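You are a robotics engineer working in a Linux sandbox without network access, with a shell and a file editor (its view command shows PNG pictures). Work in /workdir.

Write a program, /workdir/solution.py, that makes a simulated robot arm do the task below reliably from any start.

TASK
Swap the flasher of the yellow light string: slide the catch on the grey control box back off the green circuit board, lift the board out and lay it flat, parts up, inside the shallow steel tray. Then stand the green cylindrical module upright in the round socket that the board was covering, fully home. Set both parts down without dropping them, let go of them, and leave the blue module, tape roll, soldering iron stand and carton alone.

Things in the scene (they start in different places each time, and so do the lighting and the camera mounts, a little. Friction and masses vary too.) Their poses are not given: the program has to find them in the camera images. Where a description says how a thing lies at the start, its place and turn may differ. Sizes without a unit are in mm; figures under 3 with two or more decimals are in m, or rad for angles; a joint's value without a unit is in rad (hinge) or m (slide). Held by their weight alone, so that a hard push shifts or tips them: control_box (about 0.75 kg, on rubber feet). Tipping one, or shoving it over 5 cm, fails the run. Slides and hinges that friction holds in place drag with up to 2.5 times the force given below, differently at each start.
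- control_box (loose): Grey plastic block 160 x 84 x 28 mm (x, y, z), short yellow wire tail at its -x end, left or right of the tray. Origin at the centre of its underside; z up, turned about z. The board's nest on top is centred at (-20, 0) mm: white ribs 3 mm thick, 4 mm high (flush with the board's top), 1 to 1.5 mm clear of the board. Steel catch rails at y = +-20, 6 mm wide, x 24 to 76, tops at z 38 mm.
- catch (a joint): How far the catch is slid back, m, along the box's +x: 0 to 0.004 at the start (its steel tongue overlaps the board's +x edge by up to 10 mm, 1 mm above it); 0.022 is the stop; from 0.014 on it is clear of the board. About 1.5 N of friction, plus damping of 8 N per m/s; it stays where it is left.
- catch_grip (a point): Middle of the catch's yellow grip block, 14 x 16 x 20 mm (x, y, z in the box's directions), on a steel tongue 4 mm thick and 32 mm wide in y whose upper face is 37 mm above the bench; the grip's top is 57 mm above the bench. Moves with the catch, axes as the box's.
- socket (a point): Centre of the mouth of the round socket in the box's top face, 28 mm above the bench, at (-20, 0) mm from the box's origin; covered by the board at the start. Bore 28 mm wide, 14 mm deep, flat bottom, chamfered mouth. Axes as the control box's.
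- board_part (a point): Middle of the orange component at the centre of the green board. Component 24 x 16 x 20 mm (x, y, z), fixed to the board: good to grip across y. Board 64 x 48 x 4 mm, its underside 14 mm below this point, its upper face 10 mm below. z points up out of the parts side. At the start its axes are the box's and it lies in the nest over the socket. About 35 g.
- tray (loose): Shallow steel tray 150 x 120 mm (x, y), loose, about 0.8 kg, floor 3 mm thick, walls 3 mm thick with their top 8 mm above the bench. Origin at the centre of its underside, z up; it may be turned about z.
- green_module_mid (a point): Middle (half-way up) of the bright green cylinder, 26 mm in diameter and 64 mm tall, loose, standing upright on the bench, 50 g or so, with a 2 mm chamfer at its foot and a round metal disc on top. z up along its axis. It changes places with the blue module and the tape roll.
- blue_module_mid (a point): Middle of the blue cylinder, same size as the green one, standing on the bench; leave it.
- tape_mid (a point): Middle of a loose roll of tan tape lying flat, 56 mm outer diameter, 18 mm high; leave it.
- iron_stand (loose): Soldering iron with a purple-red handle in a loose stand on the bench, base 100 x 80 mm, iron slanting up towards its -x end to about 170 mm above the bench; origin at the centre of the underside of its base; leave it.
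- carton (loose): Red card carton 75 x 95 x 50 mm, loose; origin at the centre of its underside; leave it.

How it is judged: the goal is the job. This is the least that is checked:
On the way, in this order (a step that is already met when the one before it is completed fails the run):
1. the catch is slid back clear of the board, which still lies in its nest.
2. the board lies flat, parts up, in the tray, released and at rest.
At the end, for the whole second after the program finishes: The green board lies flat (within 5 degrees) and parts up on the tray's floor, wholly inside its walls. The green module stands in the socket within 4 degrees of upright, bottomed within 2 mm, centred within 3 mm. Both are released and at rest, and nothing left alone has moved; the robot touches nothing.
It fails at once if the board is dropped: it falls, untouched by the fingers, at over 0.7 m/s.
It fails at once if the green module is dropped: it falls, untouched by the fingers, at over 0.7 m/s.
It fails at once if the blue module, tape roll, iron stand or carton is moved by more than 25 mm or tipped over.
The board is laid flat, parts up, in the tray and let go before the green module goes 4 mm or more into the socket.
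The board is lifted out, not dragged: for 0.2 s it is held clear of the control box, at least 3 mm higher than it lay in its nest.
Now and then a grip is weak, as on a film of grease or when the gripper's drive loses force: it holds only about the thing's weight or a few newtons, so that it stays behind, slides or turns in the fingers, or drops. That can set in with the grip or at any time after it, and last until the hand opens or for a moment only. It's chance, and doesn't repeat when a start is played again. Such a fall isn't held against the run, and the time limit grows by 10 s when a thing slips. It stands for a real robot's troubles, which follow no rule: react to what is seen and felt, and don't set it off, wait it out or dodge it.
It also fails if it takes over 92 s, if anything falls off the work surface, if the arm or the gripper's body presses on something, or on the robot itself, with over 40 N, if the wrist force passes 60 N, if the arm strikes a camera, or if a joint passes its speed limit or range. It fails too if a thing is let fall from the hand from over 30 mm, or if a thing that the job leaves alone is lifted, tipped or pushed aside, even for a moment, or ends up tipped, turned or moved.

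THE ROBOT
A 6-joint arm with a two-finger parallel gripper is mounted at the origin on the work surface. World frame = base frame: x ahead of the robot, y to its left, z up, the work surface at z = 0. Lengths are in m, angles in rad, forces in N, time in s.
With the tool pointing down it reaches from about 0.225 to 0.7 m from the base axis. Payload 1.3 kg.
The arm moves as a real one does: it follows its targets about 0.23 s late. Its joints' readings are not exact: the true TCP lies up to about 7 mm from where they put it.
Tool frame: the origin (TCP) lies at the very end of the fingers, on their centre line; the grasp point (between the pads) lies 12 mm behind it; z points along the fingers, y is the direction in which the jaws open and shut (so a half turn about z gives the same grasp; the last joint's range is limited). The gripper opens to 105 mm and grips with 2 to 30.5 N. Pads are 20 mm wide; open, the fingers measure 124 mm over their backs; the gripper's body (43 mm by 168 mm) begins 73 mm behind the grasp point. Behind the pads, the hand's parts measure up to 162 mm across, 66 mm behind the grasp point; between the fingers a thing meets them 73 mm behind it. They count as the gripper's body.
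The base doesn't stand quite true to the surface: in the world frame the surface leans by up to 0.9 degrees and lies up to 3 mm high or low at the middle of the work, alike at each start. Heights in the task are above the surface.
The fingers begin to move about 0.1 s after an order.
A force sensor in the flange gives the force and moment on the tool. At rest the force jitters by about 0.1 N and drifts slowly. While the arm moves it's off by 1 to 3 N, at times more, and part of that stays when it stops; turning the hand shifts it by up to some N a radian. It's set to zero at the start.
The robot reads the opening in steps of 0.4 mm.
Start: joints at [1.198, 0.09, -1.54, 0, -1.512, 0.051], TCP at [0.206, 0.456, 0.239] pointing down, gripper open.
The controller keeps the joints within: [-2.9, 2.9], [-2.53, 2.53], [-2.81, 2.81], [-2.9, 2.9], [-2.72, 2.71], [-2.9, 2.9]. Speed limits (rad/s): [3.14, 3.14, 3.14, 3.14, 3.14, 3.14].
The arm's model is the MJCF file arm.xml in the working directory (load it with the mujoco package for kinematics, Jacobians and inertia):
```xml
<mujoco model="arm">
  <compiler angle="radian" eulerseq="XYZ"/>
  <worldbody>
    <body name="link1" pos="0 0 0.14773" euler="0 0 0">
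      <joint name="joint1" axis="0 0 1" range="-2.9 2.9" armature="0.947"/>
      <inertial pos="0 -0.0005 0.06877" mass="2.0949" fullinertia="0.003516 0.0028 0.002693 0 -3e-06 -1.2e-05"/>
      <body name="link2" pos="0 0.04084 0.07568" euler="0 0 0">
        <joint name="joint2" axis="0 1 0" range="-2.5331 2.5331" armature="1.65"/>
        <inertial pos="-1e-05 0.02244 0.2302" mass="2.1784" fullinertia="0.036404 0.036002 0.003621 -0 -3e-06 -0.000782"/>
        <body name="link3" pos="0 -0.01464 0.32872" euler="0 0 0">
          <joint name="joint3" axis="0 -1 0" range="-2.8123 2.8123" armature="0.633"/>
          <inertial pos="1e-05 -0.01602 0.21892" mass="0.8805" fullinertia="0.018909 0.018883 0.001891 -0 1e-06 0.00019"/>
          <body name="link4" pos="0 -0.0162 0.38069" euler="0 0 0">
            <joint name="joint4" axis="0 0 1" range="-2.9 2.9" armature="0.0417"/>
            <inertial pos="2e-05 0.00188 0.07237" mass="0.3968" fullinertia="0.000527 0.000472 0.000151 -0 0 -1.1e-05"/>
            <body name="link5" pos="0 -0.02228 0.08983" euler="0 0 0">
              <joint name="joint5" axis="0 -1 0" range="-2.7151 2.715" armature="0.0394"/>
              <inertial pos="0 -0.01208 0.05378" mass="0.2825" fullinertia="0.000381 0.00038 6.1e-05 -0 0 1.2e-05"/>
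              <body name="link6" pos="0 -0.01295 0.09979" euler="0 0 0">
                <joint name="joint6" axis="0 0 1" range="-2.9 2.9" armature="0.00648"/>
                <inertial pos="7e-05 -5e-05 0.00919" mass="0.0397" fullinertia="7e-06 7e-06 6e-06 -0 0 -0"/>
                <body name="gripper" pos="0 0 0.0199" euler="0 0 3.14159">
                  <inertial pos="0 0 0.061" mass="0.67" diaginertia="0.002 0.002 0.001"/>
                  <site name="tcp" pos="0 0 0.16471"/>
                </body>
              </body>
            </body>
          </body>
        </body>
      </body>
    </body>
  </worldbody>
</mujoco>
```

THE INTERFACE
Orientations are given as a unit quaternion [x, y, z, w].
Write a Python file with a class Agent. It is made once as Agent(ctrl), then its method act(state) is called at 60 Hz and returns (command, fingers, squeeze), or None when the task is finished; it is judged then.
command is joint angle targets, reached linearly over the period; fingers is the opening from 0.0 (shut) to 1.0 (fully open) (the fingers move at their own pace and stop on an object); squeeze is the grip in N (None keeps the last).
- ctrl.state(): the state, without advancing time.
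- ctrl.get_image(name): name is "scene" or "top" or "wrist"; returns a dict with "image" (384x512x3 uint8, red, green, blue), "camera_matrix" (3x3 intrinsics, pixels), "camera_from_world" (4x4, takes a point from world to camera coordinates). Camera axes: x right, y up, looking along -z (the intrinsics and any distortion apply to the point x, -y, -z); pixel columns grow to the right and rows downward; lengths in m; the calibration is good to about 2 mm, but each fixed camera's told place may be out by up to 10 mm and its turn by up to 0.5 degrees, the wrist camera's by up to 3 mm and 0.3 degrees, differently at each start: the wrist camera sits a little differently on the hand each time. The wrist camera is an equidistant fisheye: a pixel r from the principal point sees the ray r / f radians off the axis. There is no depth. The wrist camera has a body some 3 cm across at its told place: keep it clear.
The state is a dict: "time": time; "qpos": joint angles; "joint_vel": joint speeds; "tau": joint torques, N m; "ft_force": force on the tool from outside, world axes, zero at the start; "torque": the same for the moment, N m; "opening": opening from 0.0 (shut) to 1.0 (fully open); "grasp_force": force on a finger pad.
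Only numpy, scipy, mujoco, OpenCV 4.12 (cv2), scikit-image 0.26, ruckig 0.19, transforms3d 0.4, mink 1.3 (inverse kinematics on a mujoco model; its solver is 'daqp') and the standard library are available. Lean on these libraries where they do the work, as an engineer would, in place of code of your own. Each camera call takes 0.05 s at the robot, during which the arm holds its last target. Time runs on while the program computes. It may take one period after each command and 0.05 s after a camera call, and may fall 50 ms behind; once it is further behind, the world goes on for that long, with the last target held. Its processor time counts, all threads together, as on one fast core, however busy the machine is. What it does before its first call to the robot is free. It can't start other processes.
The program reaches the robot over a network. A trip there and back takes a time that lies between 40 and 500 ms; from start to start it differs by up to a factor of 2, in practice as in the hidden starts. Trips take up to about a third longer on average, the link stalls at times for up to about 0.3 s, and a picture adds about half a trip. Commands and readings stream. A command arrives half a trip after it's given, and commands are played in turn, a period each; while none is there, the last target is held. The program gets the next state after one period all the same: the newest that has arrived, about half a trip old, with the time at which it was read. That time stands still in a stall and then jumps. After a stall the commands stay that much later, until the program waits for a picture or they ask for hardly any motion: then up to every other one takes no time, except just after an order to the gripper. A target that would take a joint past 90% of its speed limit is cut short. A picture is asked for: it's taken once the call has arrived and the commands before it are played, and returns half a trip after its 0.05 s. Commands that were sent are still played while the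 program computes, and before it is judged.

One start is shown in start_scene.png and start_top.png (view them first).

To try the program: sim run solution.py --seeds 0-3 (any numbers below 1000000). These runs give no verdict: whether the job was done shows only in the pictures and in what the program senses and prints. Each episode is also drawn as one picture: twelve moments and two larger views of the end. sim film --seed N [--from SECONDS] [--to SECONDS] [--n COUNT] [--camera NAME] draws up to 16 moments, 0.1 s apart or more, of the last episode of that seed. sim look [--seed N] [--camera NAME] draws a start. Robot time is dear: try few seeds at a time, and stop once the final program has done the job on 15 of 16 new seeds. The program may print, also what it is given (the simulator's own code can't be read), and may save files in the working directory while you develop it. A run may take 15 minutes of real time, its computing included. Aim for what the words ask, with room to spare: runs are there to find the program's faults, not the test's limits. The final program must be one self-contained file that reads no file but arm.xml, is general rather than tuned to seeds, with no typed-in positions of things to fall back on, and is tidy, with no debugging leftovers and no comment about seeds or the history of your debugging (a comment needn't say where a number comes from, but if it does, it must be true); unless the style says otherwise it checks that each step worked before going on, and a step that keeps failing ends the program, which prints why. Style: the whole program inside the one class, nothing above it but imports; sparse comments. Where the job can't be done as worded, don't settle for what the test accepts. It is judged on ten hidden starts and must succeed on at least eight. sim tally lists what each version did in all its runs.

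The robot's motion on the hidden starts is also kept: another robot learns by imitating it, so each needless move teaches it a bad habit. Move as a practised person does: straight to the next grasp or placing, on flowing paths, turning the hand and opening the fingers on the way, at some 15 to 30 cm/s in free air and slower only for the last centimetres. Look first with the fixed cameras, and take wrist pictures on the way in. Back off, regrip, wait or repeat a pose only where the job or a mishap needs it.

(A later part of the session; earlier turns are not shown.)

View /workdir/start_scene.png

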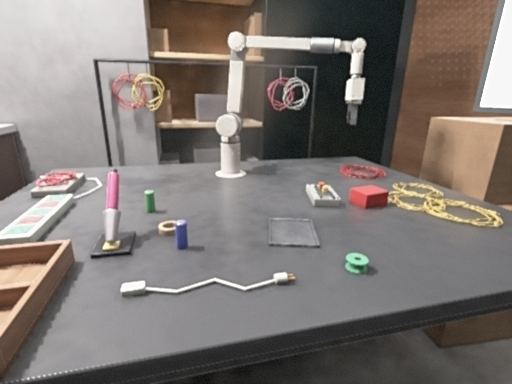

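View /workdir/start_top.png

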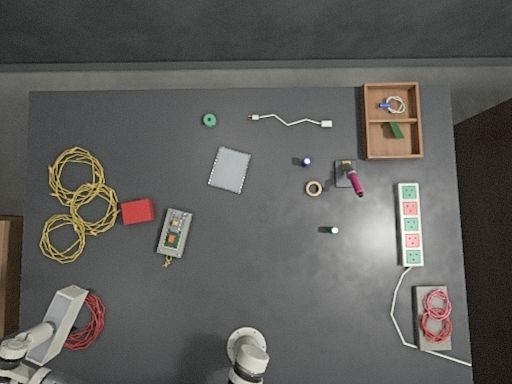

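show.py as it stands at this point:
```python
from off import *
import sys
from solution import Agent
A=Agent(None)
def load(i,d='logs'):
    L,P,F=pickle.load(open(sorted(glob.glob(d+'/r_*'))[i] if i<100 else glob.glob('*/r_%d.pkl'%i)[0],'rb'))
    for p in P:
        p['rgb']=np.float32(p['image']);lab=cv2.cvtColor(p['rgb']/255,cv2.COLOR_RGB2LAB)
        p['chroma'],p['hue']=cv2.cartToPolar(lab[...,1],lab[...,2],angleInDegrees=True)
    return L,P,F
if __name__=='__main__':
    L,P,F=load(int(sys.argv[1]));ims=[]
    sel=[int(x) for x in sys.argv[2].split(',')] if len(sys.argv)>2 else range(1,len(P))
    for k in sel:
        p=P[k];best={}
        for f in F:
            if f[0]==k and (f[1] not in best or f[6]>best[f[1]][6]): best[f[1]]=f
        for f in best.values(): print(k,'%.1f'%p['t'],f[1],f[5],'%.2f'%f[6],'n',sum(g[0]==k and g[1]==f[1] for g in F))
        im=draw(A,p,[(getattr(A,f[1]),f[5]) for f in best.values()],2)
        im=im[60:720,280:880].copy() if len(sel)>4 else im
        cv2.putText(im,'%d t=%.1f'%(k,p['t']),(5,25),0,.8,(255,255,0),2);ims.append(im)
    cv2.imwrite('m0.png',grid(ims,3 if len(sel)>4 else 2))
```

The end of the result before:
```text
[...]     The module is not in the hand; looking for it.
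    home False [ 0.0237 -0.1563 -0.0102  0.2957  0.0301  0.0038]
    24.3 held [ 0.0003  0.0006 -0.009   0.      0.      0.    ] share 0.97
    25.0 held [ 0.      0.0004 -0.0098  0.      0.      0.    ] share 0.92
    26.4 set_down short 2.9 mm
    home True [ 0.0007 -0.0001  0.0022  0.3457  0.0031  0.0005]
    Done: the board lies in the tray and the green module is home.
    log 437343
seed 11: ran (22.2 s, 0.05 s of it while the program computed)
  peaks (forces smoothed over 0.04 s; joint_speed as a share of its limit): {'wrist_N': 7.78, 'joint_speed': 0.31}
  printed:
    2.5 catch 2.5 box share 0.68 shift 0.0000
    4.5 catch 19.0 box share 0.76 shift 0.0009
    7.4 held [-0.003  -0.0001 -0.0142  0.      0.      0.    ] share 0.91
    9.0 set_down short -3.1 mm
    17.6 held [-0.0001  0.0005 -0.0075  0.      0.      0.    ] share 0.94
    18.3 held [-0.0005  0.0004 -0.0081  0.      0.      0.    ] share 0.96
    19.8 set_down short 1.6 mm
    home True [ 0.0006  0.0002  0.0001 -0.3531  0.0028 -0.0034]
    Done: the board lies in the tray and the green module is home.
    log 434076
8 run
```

```bash
cd /workdir; cp logs/* old/; cat > t11.py <<'E'
from show import *
ims=[]
for f in sorted(glob.glob('old/r_*')):
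    n=int(f.split('_')[1][:-4])
    L,P,F=load(n)
    ks=[f[0] for f in F if f[1]=='module_edges'];k=ks[-1]
    b=[f for f in F if f[0]==k and f[1]=='box_edges'][-1][5];p=P[k];m=A.compose(b,A.SEAT)
    c=A.project(p,m[:3]).astype(int);im=draw(A,p,[(A.module_edges,m)],5)
    ims.append(im[c[1]*5-190:c[1]*5+240,c[0]*5-160:c[0]*5+190])
cv2.imwrite('m0.png',grid(ims,4))
ims=[]
for f in sorted(glob.glob('logs/r_*')):
    L,P,F=load(int(f.split('_')[1][:-4]))
    f=[f for f in F if f[1]=='tray_edges'][0];ims.append(draw(A,P[f[0]],[(A.tray_edges,f[5])],2)[100:640,220:860]);print(f[5],f[6])
cv2.imwrite('m1.png',grid(ims,3))
E
python t11.py
```

View /workdir/m0.png

View /workdir/m1.png

```text
[ 0.5858 -0.0086 -0.0027  1.2199 -0.0008  0.001 ] 0.9712230215827338
[ 0.4985  0.3206 -0.0008  2.4479  0.0001  0.    ] 0.8920454545454546
[ 0.5119  0.141  -0.0025  2.4536 -0.0009 -0.0001] 0.9857651245551602
[0.6168 0.0819 0.0004 2.8183 0.     0.0003] 0.9527027027027027
[ 0.6612 -0.091  -0.0011  1.5681 -0.0006  0.0006] 0.909433962264151
[ 0.6463  0.2194 -0.0003  0.9067  0.0002  0.0008] 0.8503649635036497
[ 0.4795  0.266  -0.0033  2.0887  0.0003  0.0006] 0.9763779527559056
[ 0.5229  0.2407 -0.005   1.0038 -0.0002  0.0001] 0.9146341463414634
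```

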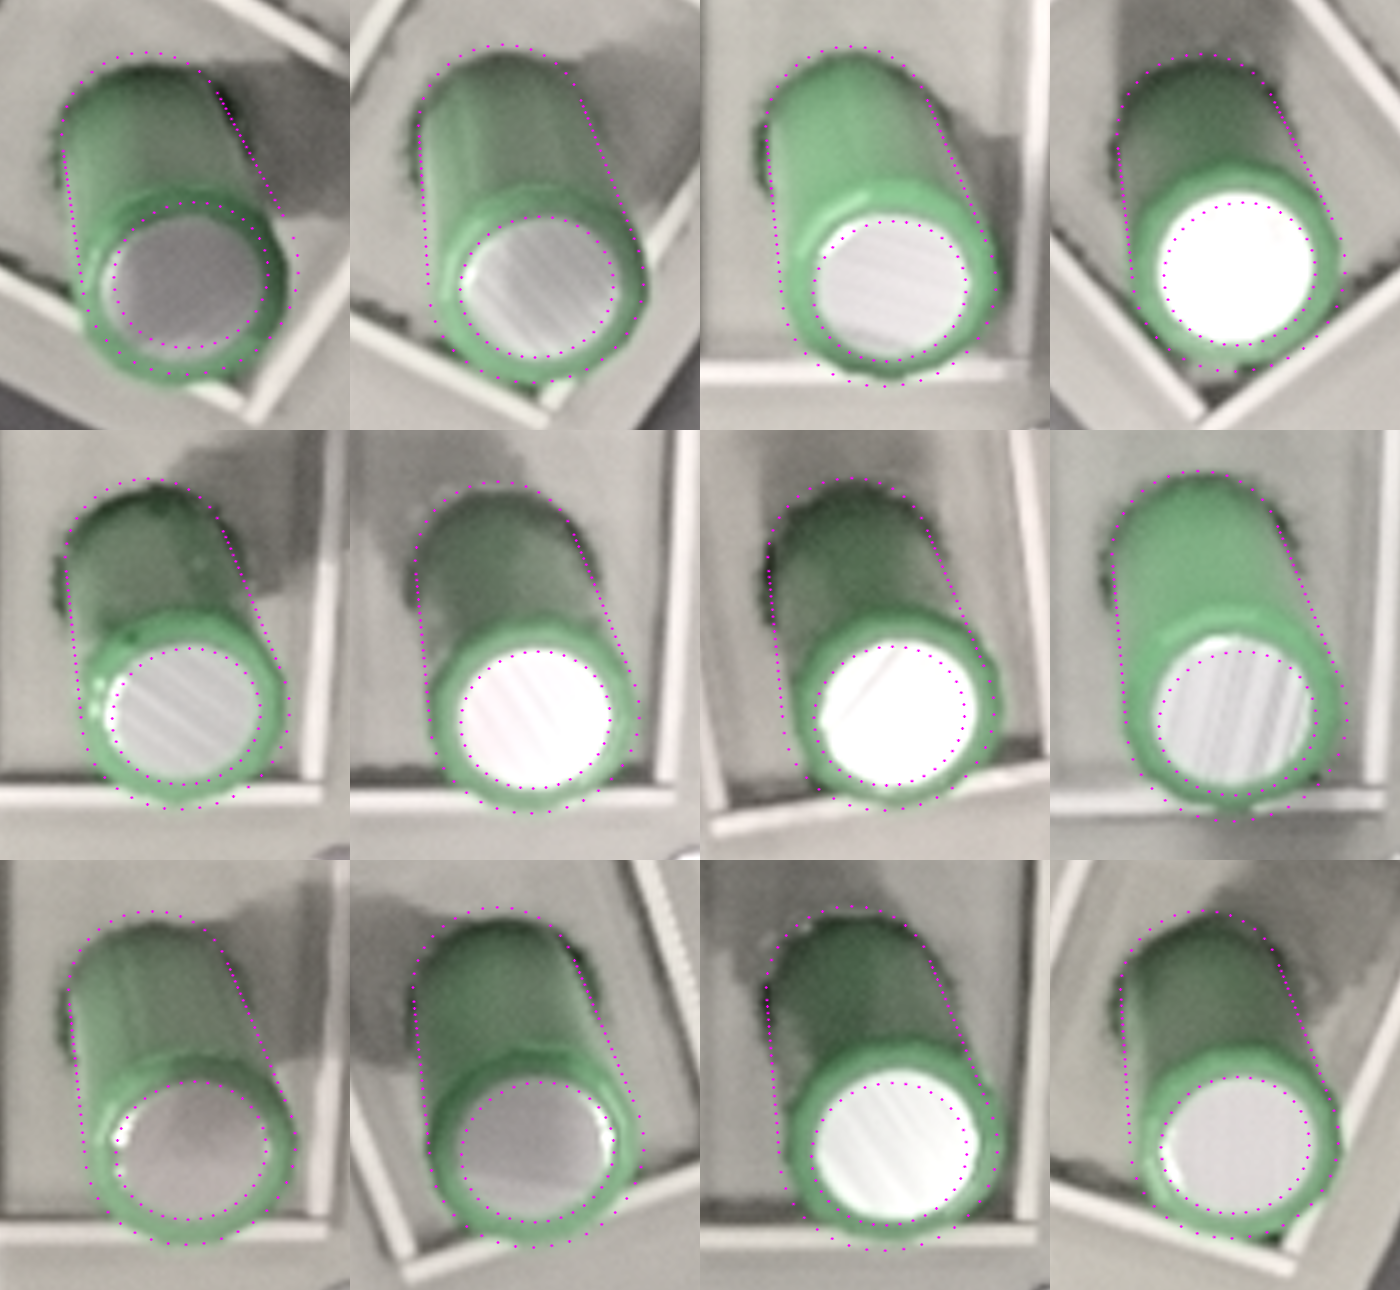

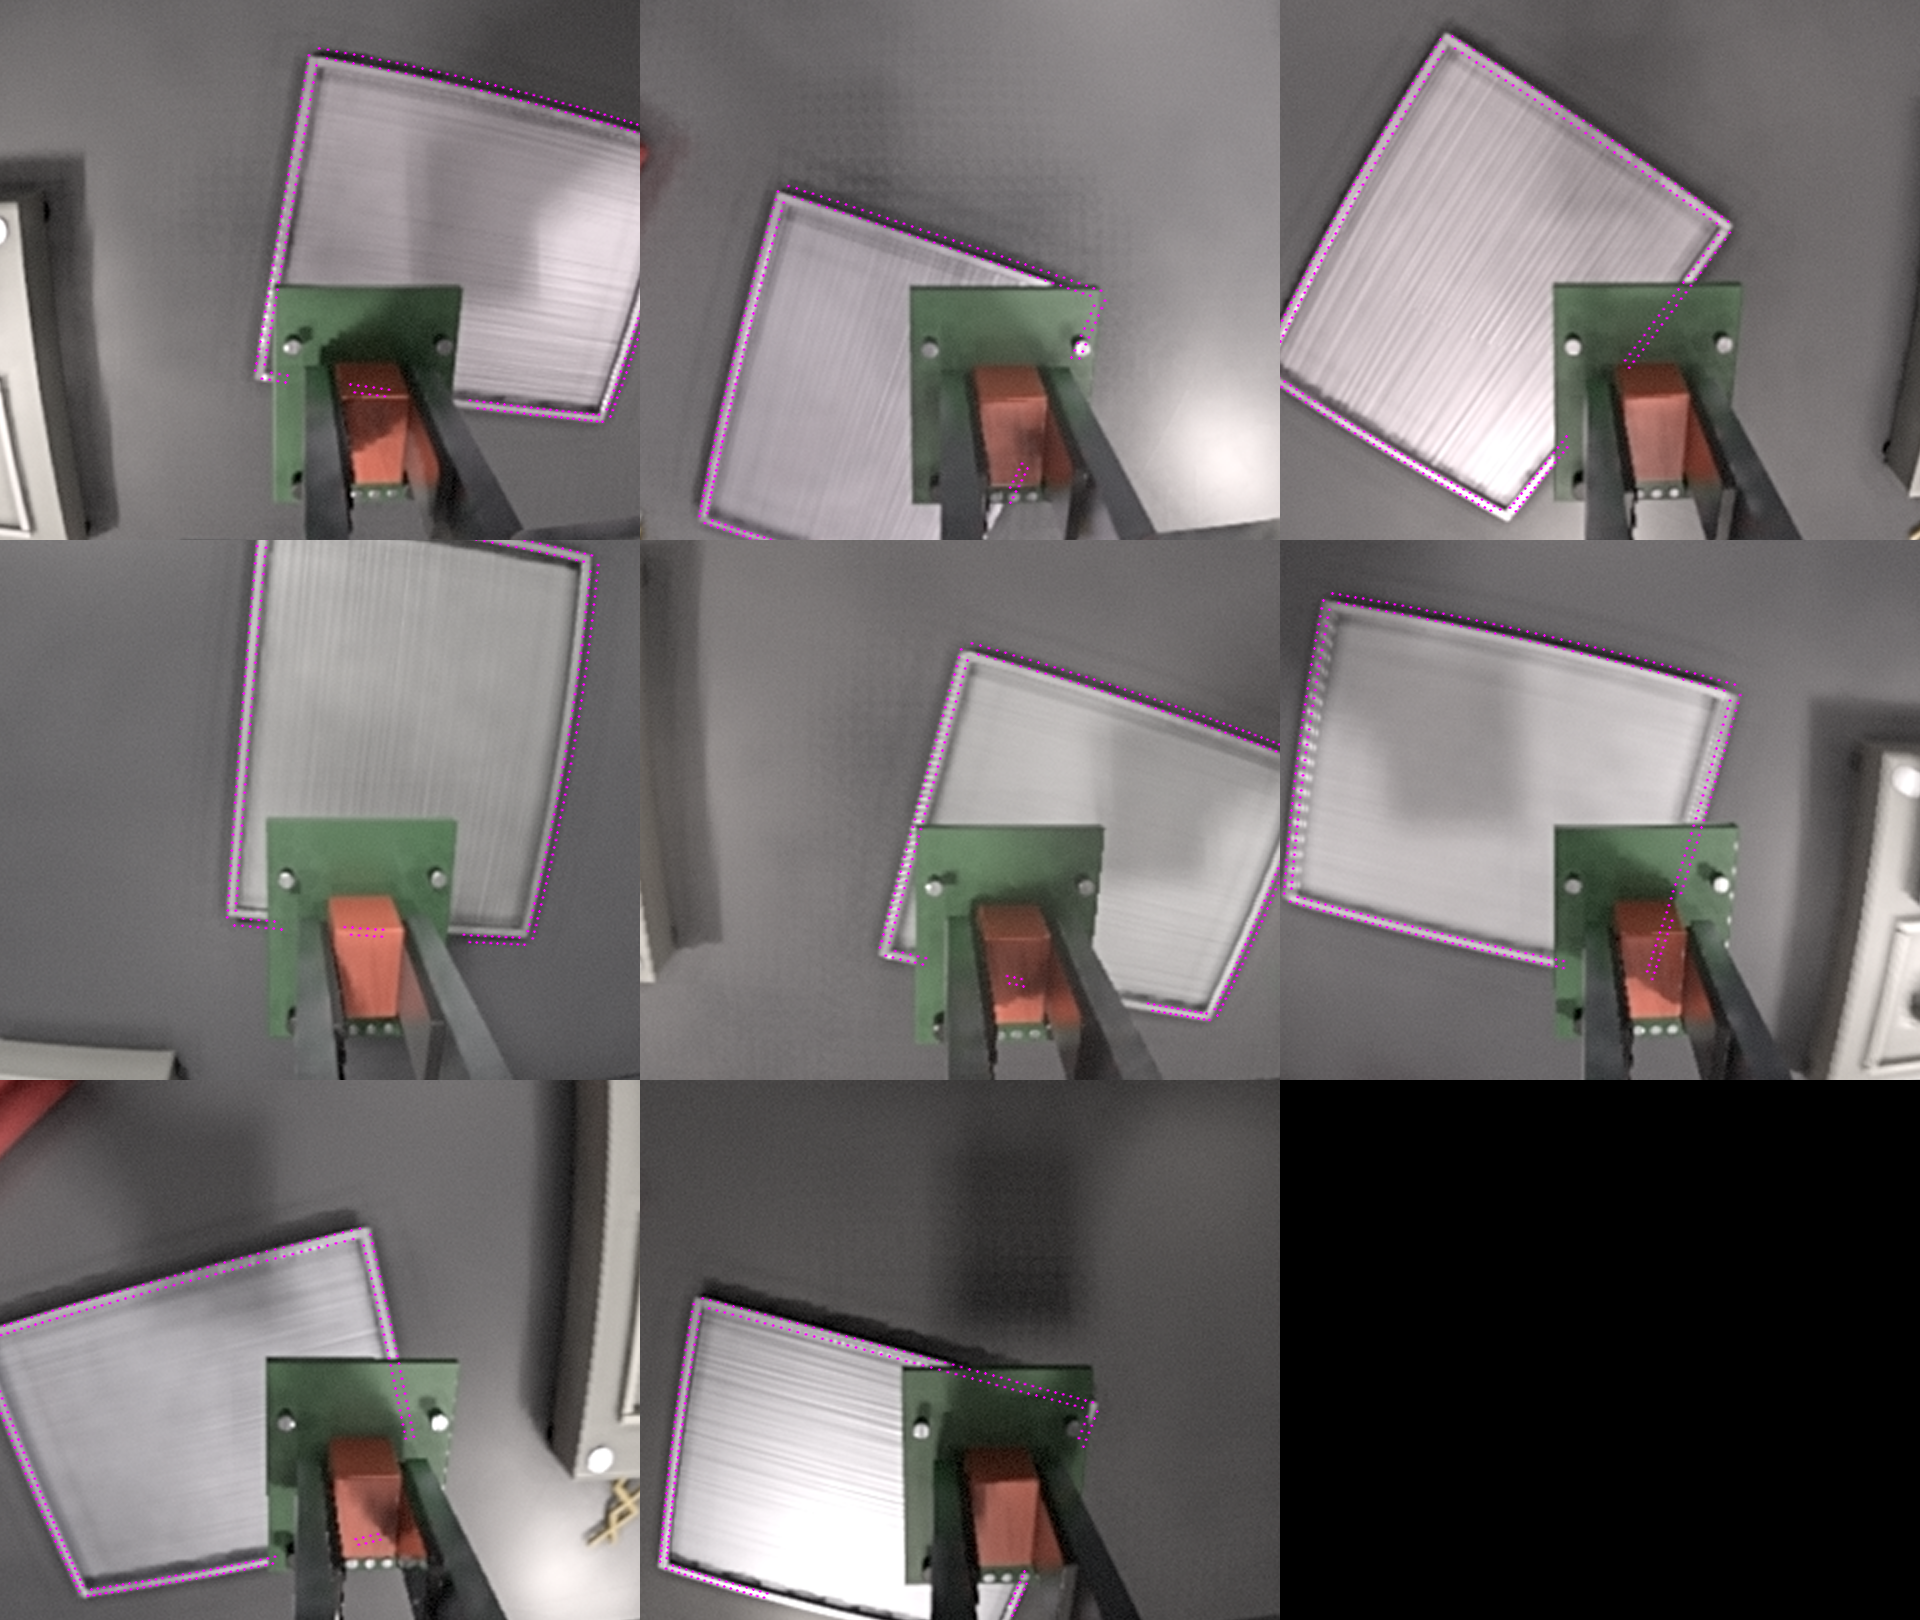

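```bash
cd /workdir; cat > t12.py <<'E'
from show import *
import functools
cases=[];trays=[]
for fn in sorted(glob.glob('old/r_*')):
    n=int(fn.split('_')[1][:-4]);L,P,F=load(n)
    t=np.array([l['st']['time'] for l in L]);w=[l['w'] for l in L]
    # first insertion
    i=next(i for i,x in enumerate(w) if 'seat_module/release' in x and 'set_down' in w[i-1]) 
    zc=L[i]['hand'][2];fz=L[i]['st']['ft_force'][2]-L[i-15]['st']['ft_force'][2]
    M=[f for f in F if f[1]=='module_edges' and P[f[0]]['t']<t[i]];B=[f for f in F if f[1]=='box_edges' and P[f[0]]['t']<t[i]][-1][5]
    held=B[2]+.046-zc
    ks=sorted({f[0] for f in M});j=max(j for j in range(i) if 'seat_module/pick/close' in w[j])
    for k in ks[-3:]:
        f=[f for f in M if f[0]==k][0];truth=P[k]['hand'][2]+held if k in ks[-2:] else L[j+3]['hand'][2]+held
        cases.append((n,k in ks[-2:],P[k],f,truth))
    f=[f for f in F if f[1]=='tray_edges'][0];fb=[g for g in F if g[1]=='board_edges' and g[0]==f[0]][0]
    p=P[f[0]];p['solids']=p['solids'][:5]+[(np.array([0,0,-.01]),np.array([.032,.024,.004]))]
    i=next(i for i,x in enumerate(w) if 'lay_board/release' in x)
    fl=[g for g in F if g[1]=='board_edges' and g[0]==f[0]+1][0]
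    trays.append((p,f,L[i]['hand'][2]-.013,L[i]['st']['ft_force'][2]-L[i-15]['st']['ft_force'][2],fl[5][2]-.003))
def mod(eye,rs,rt,rd,col,nd):
    parts=[]
    for z,up,r in ((.032,1,rt),(-.030,-1,rs)):
        rim=A.ring([0,0,z],r,A.GREEN,up);te=eye-rim[:,:3]
        parts.append(rim[(np.sum(te[:,:2]*rim[:,:2],1)>0)!=(up*te[:,2]>0)])
    sp=np.arccos(rs/np.hypot(*eye[:2])) if np.hypot(*eye[:2])>rs else 0
    for t in np.arctan2(eye[1],eye[0])+np.array([sp,-sp]):
        o=rs*np.array([np.cos(t),np.sin(t),0]);parts.append(A.line(o-[0,0,.03],o+[0,0,.032],o,A.GREEN))
    parts.append(A.ring([0,0,.0325],rd,col)[::nd]);return np.vstack(parts)
for v in [(.0128,.0128,.0091,A.METAL,1),(.0128,.0128,.0091,(1,-2,1),1),(.0128,.0128,.0093,(1,-2,1),1),(.0128,.0128,.0091,A.METAL,4),(.0128,.0128,.0093,(1,-2,1),4),(.0128,.0128,.0091,A.METAL,40),(.0125,.0125,.0093,(1,-2,1),1),(.013,.0125,.0093,(1,-2,1),1)]:
  for tilt in (.02,.001):
    E={0:[],1:[]};S=[]
    for n,h,p,f,tr in cases:
        p['solids']=p['solids'][:5];sp=np.array(f[3]);sp[4:]=np.minimum(sp[4:],tilt);g=f[2].copy();g[4:]=p['hand'][4:] if h else 0
        r,s=run(A.fit(p,lambda e:mod(e,*v),g,sp,f[4]));E[h].append((r[2]-tr)*1000);S.append(s)
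    print(v,tilt,'stand %.1f +- %.1f  held %.1f +- %.1f share %.2f %.2f'%(np.mean(E[0]),np.std(E[0]),np.mean(E[1]),np.std(E[1]),np.mean(S),np.min(S)))
for p,f,z,fz,zb in trays:
    o=[]
    for m in (lambda e:np.vstack([A.frame([0,0,.008],.075,.06,A.LUMA),A.frame([0,0,.008],.072,.057,A.LUMA,-1)]),lambda e:A.frame([0,0,.008],.075,.06,A.LUMA)):
        r,s=run(A.fit(p,m,f[2],f[3],f[4]));o+=[r[2]*1000,s]
    print('touch %.1f f %.1f boardfit %.1f old %.1f'%(z*1000,fz,zb*1000,f[5][2]*1000),np.round(o,2))
E
python t12.py
```

```text
Traceback (most recent call last):
  File "/workdir/t12.py", line 16, in <module>
    f=[f for f in F if f[1]=='tray_edges'][0];fb=[g for g in F if g[1]=='board_edges' and g[0]==f[0]][0]
                                                 ~~~~~~~~~~~~~~~~~~~~~~~~~~~~~~~~~~~~~~~~~~~~~~~~~~~~^^^
IndexError: list index out of range
```

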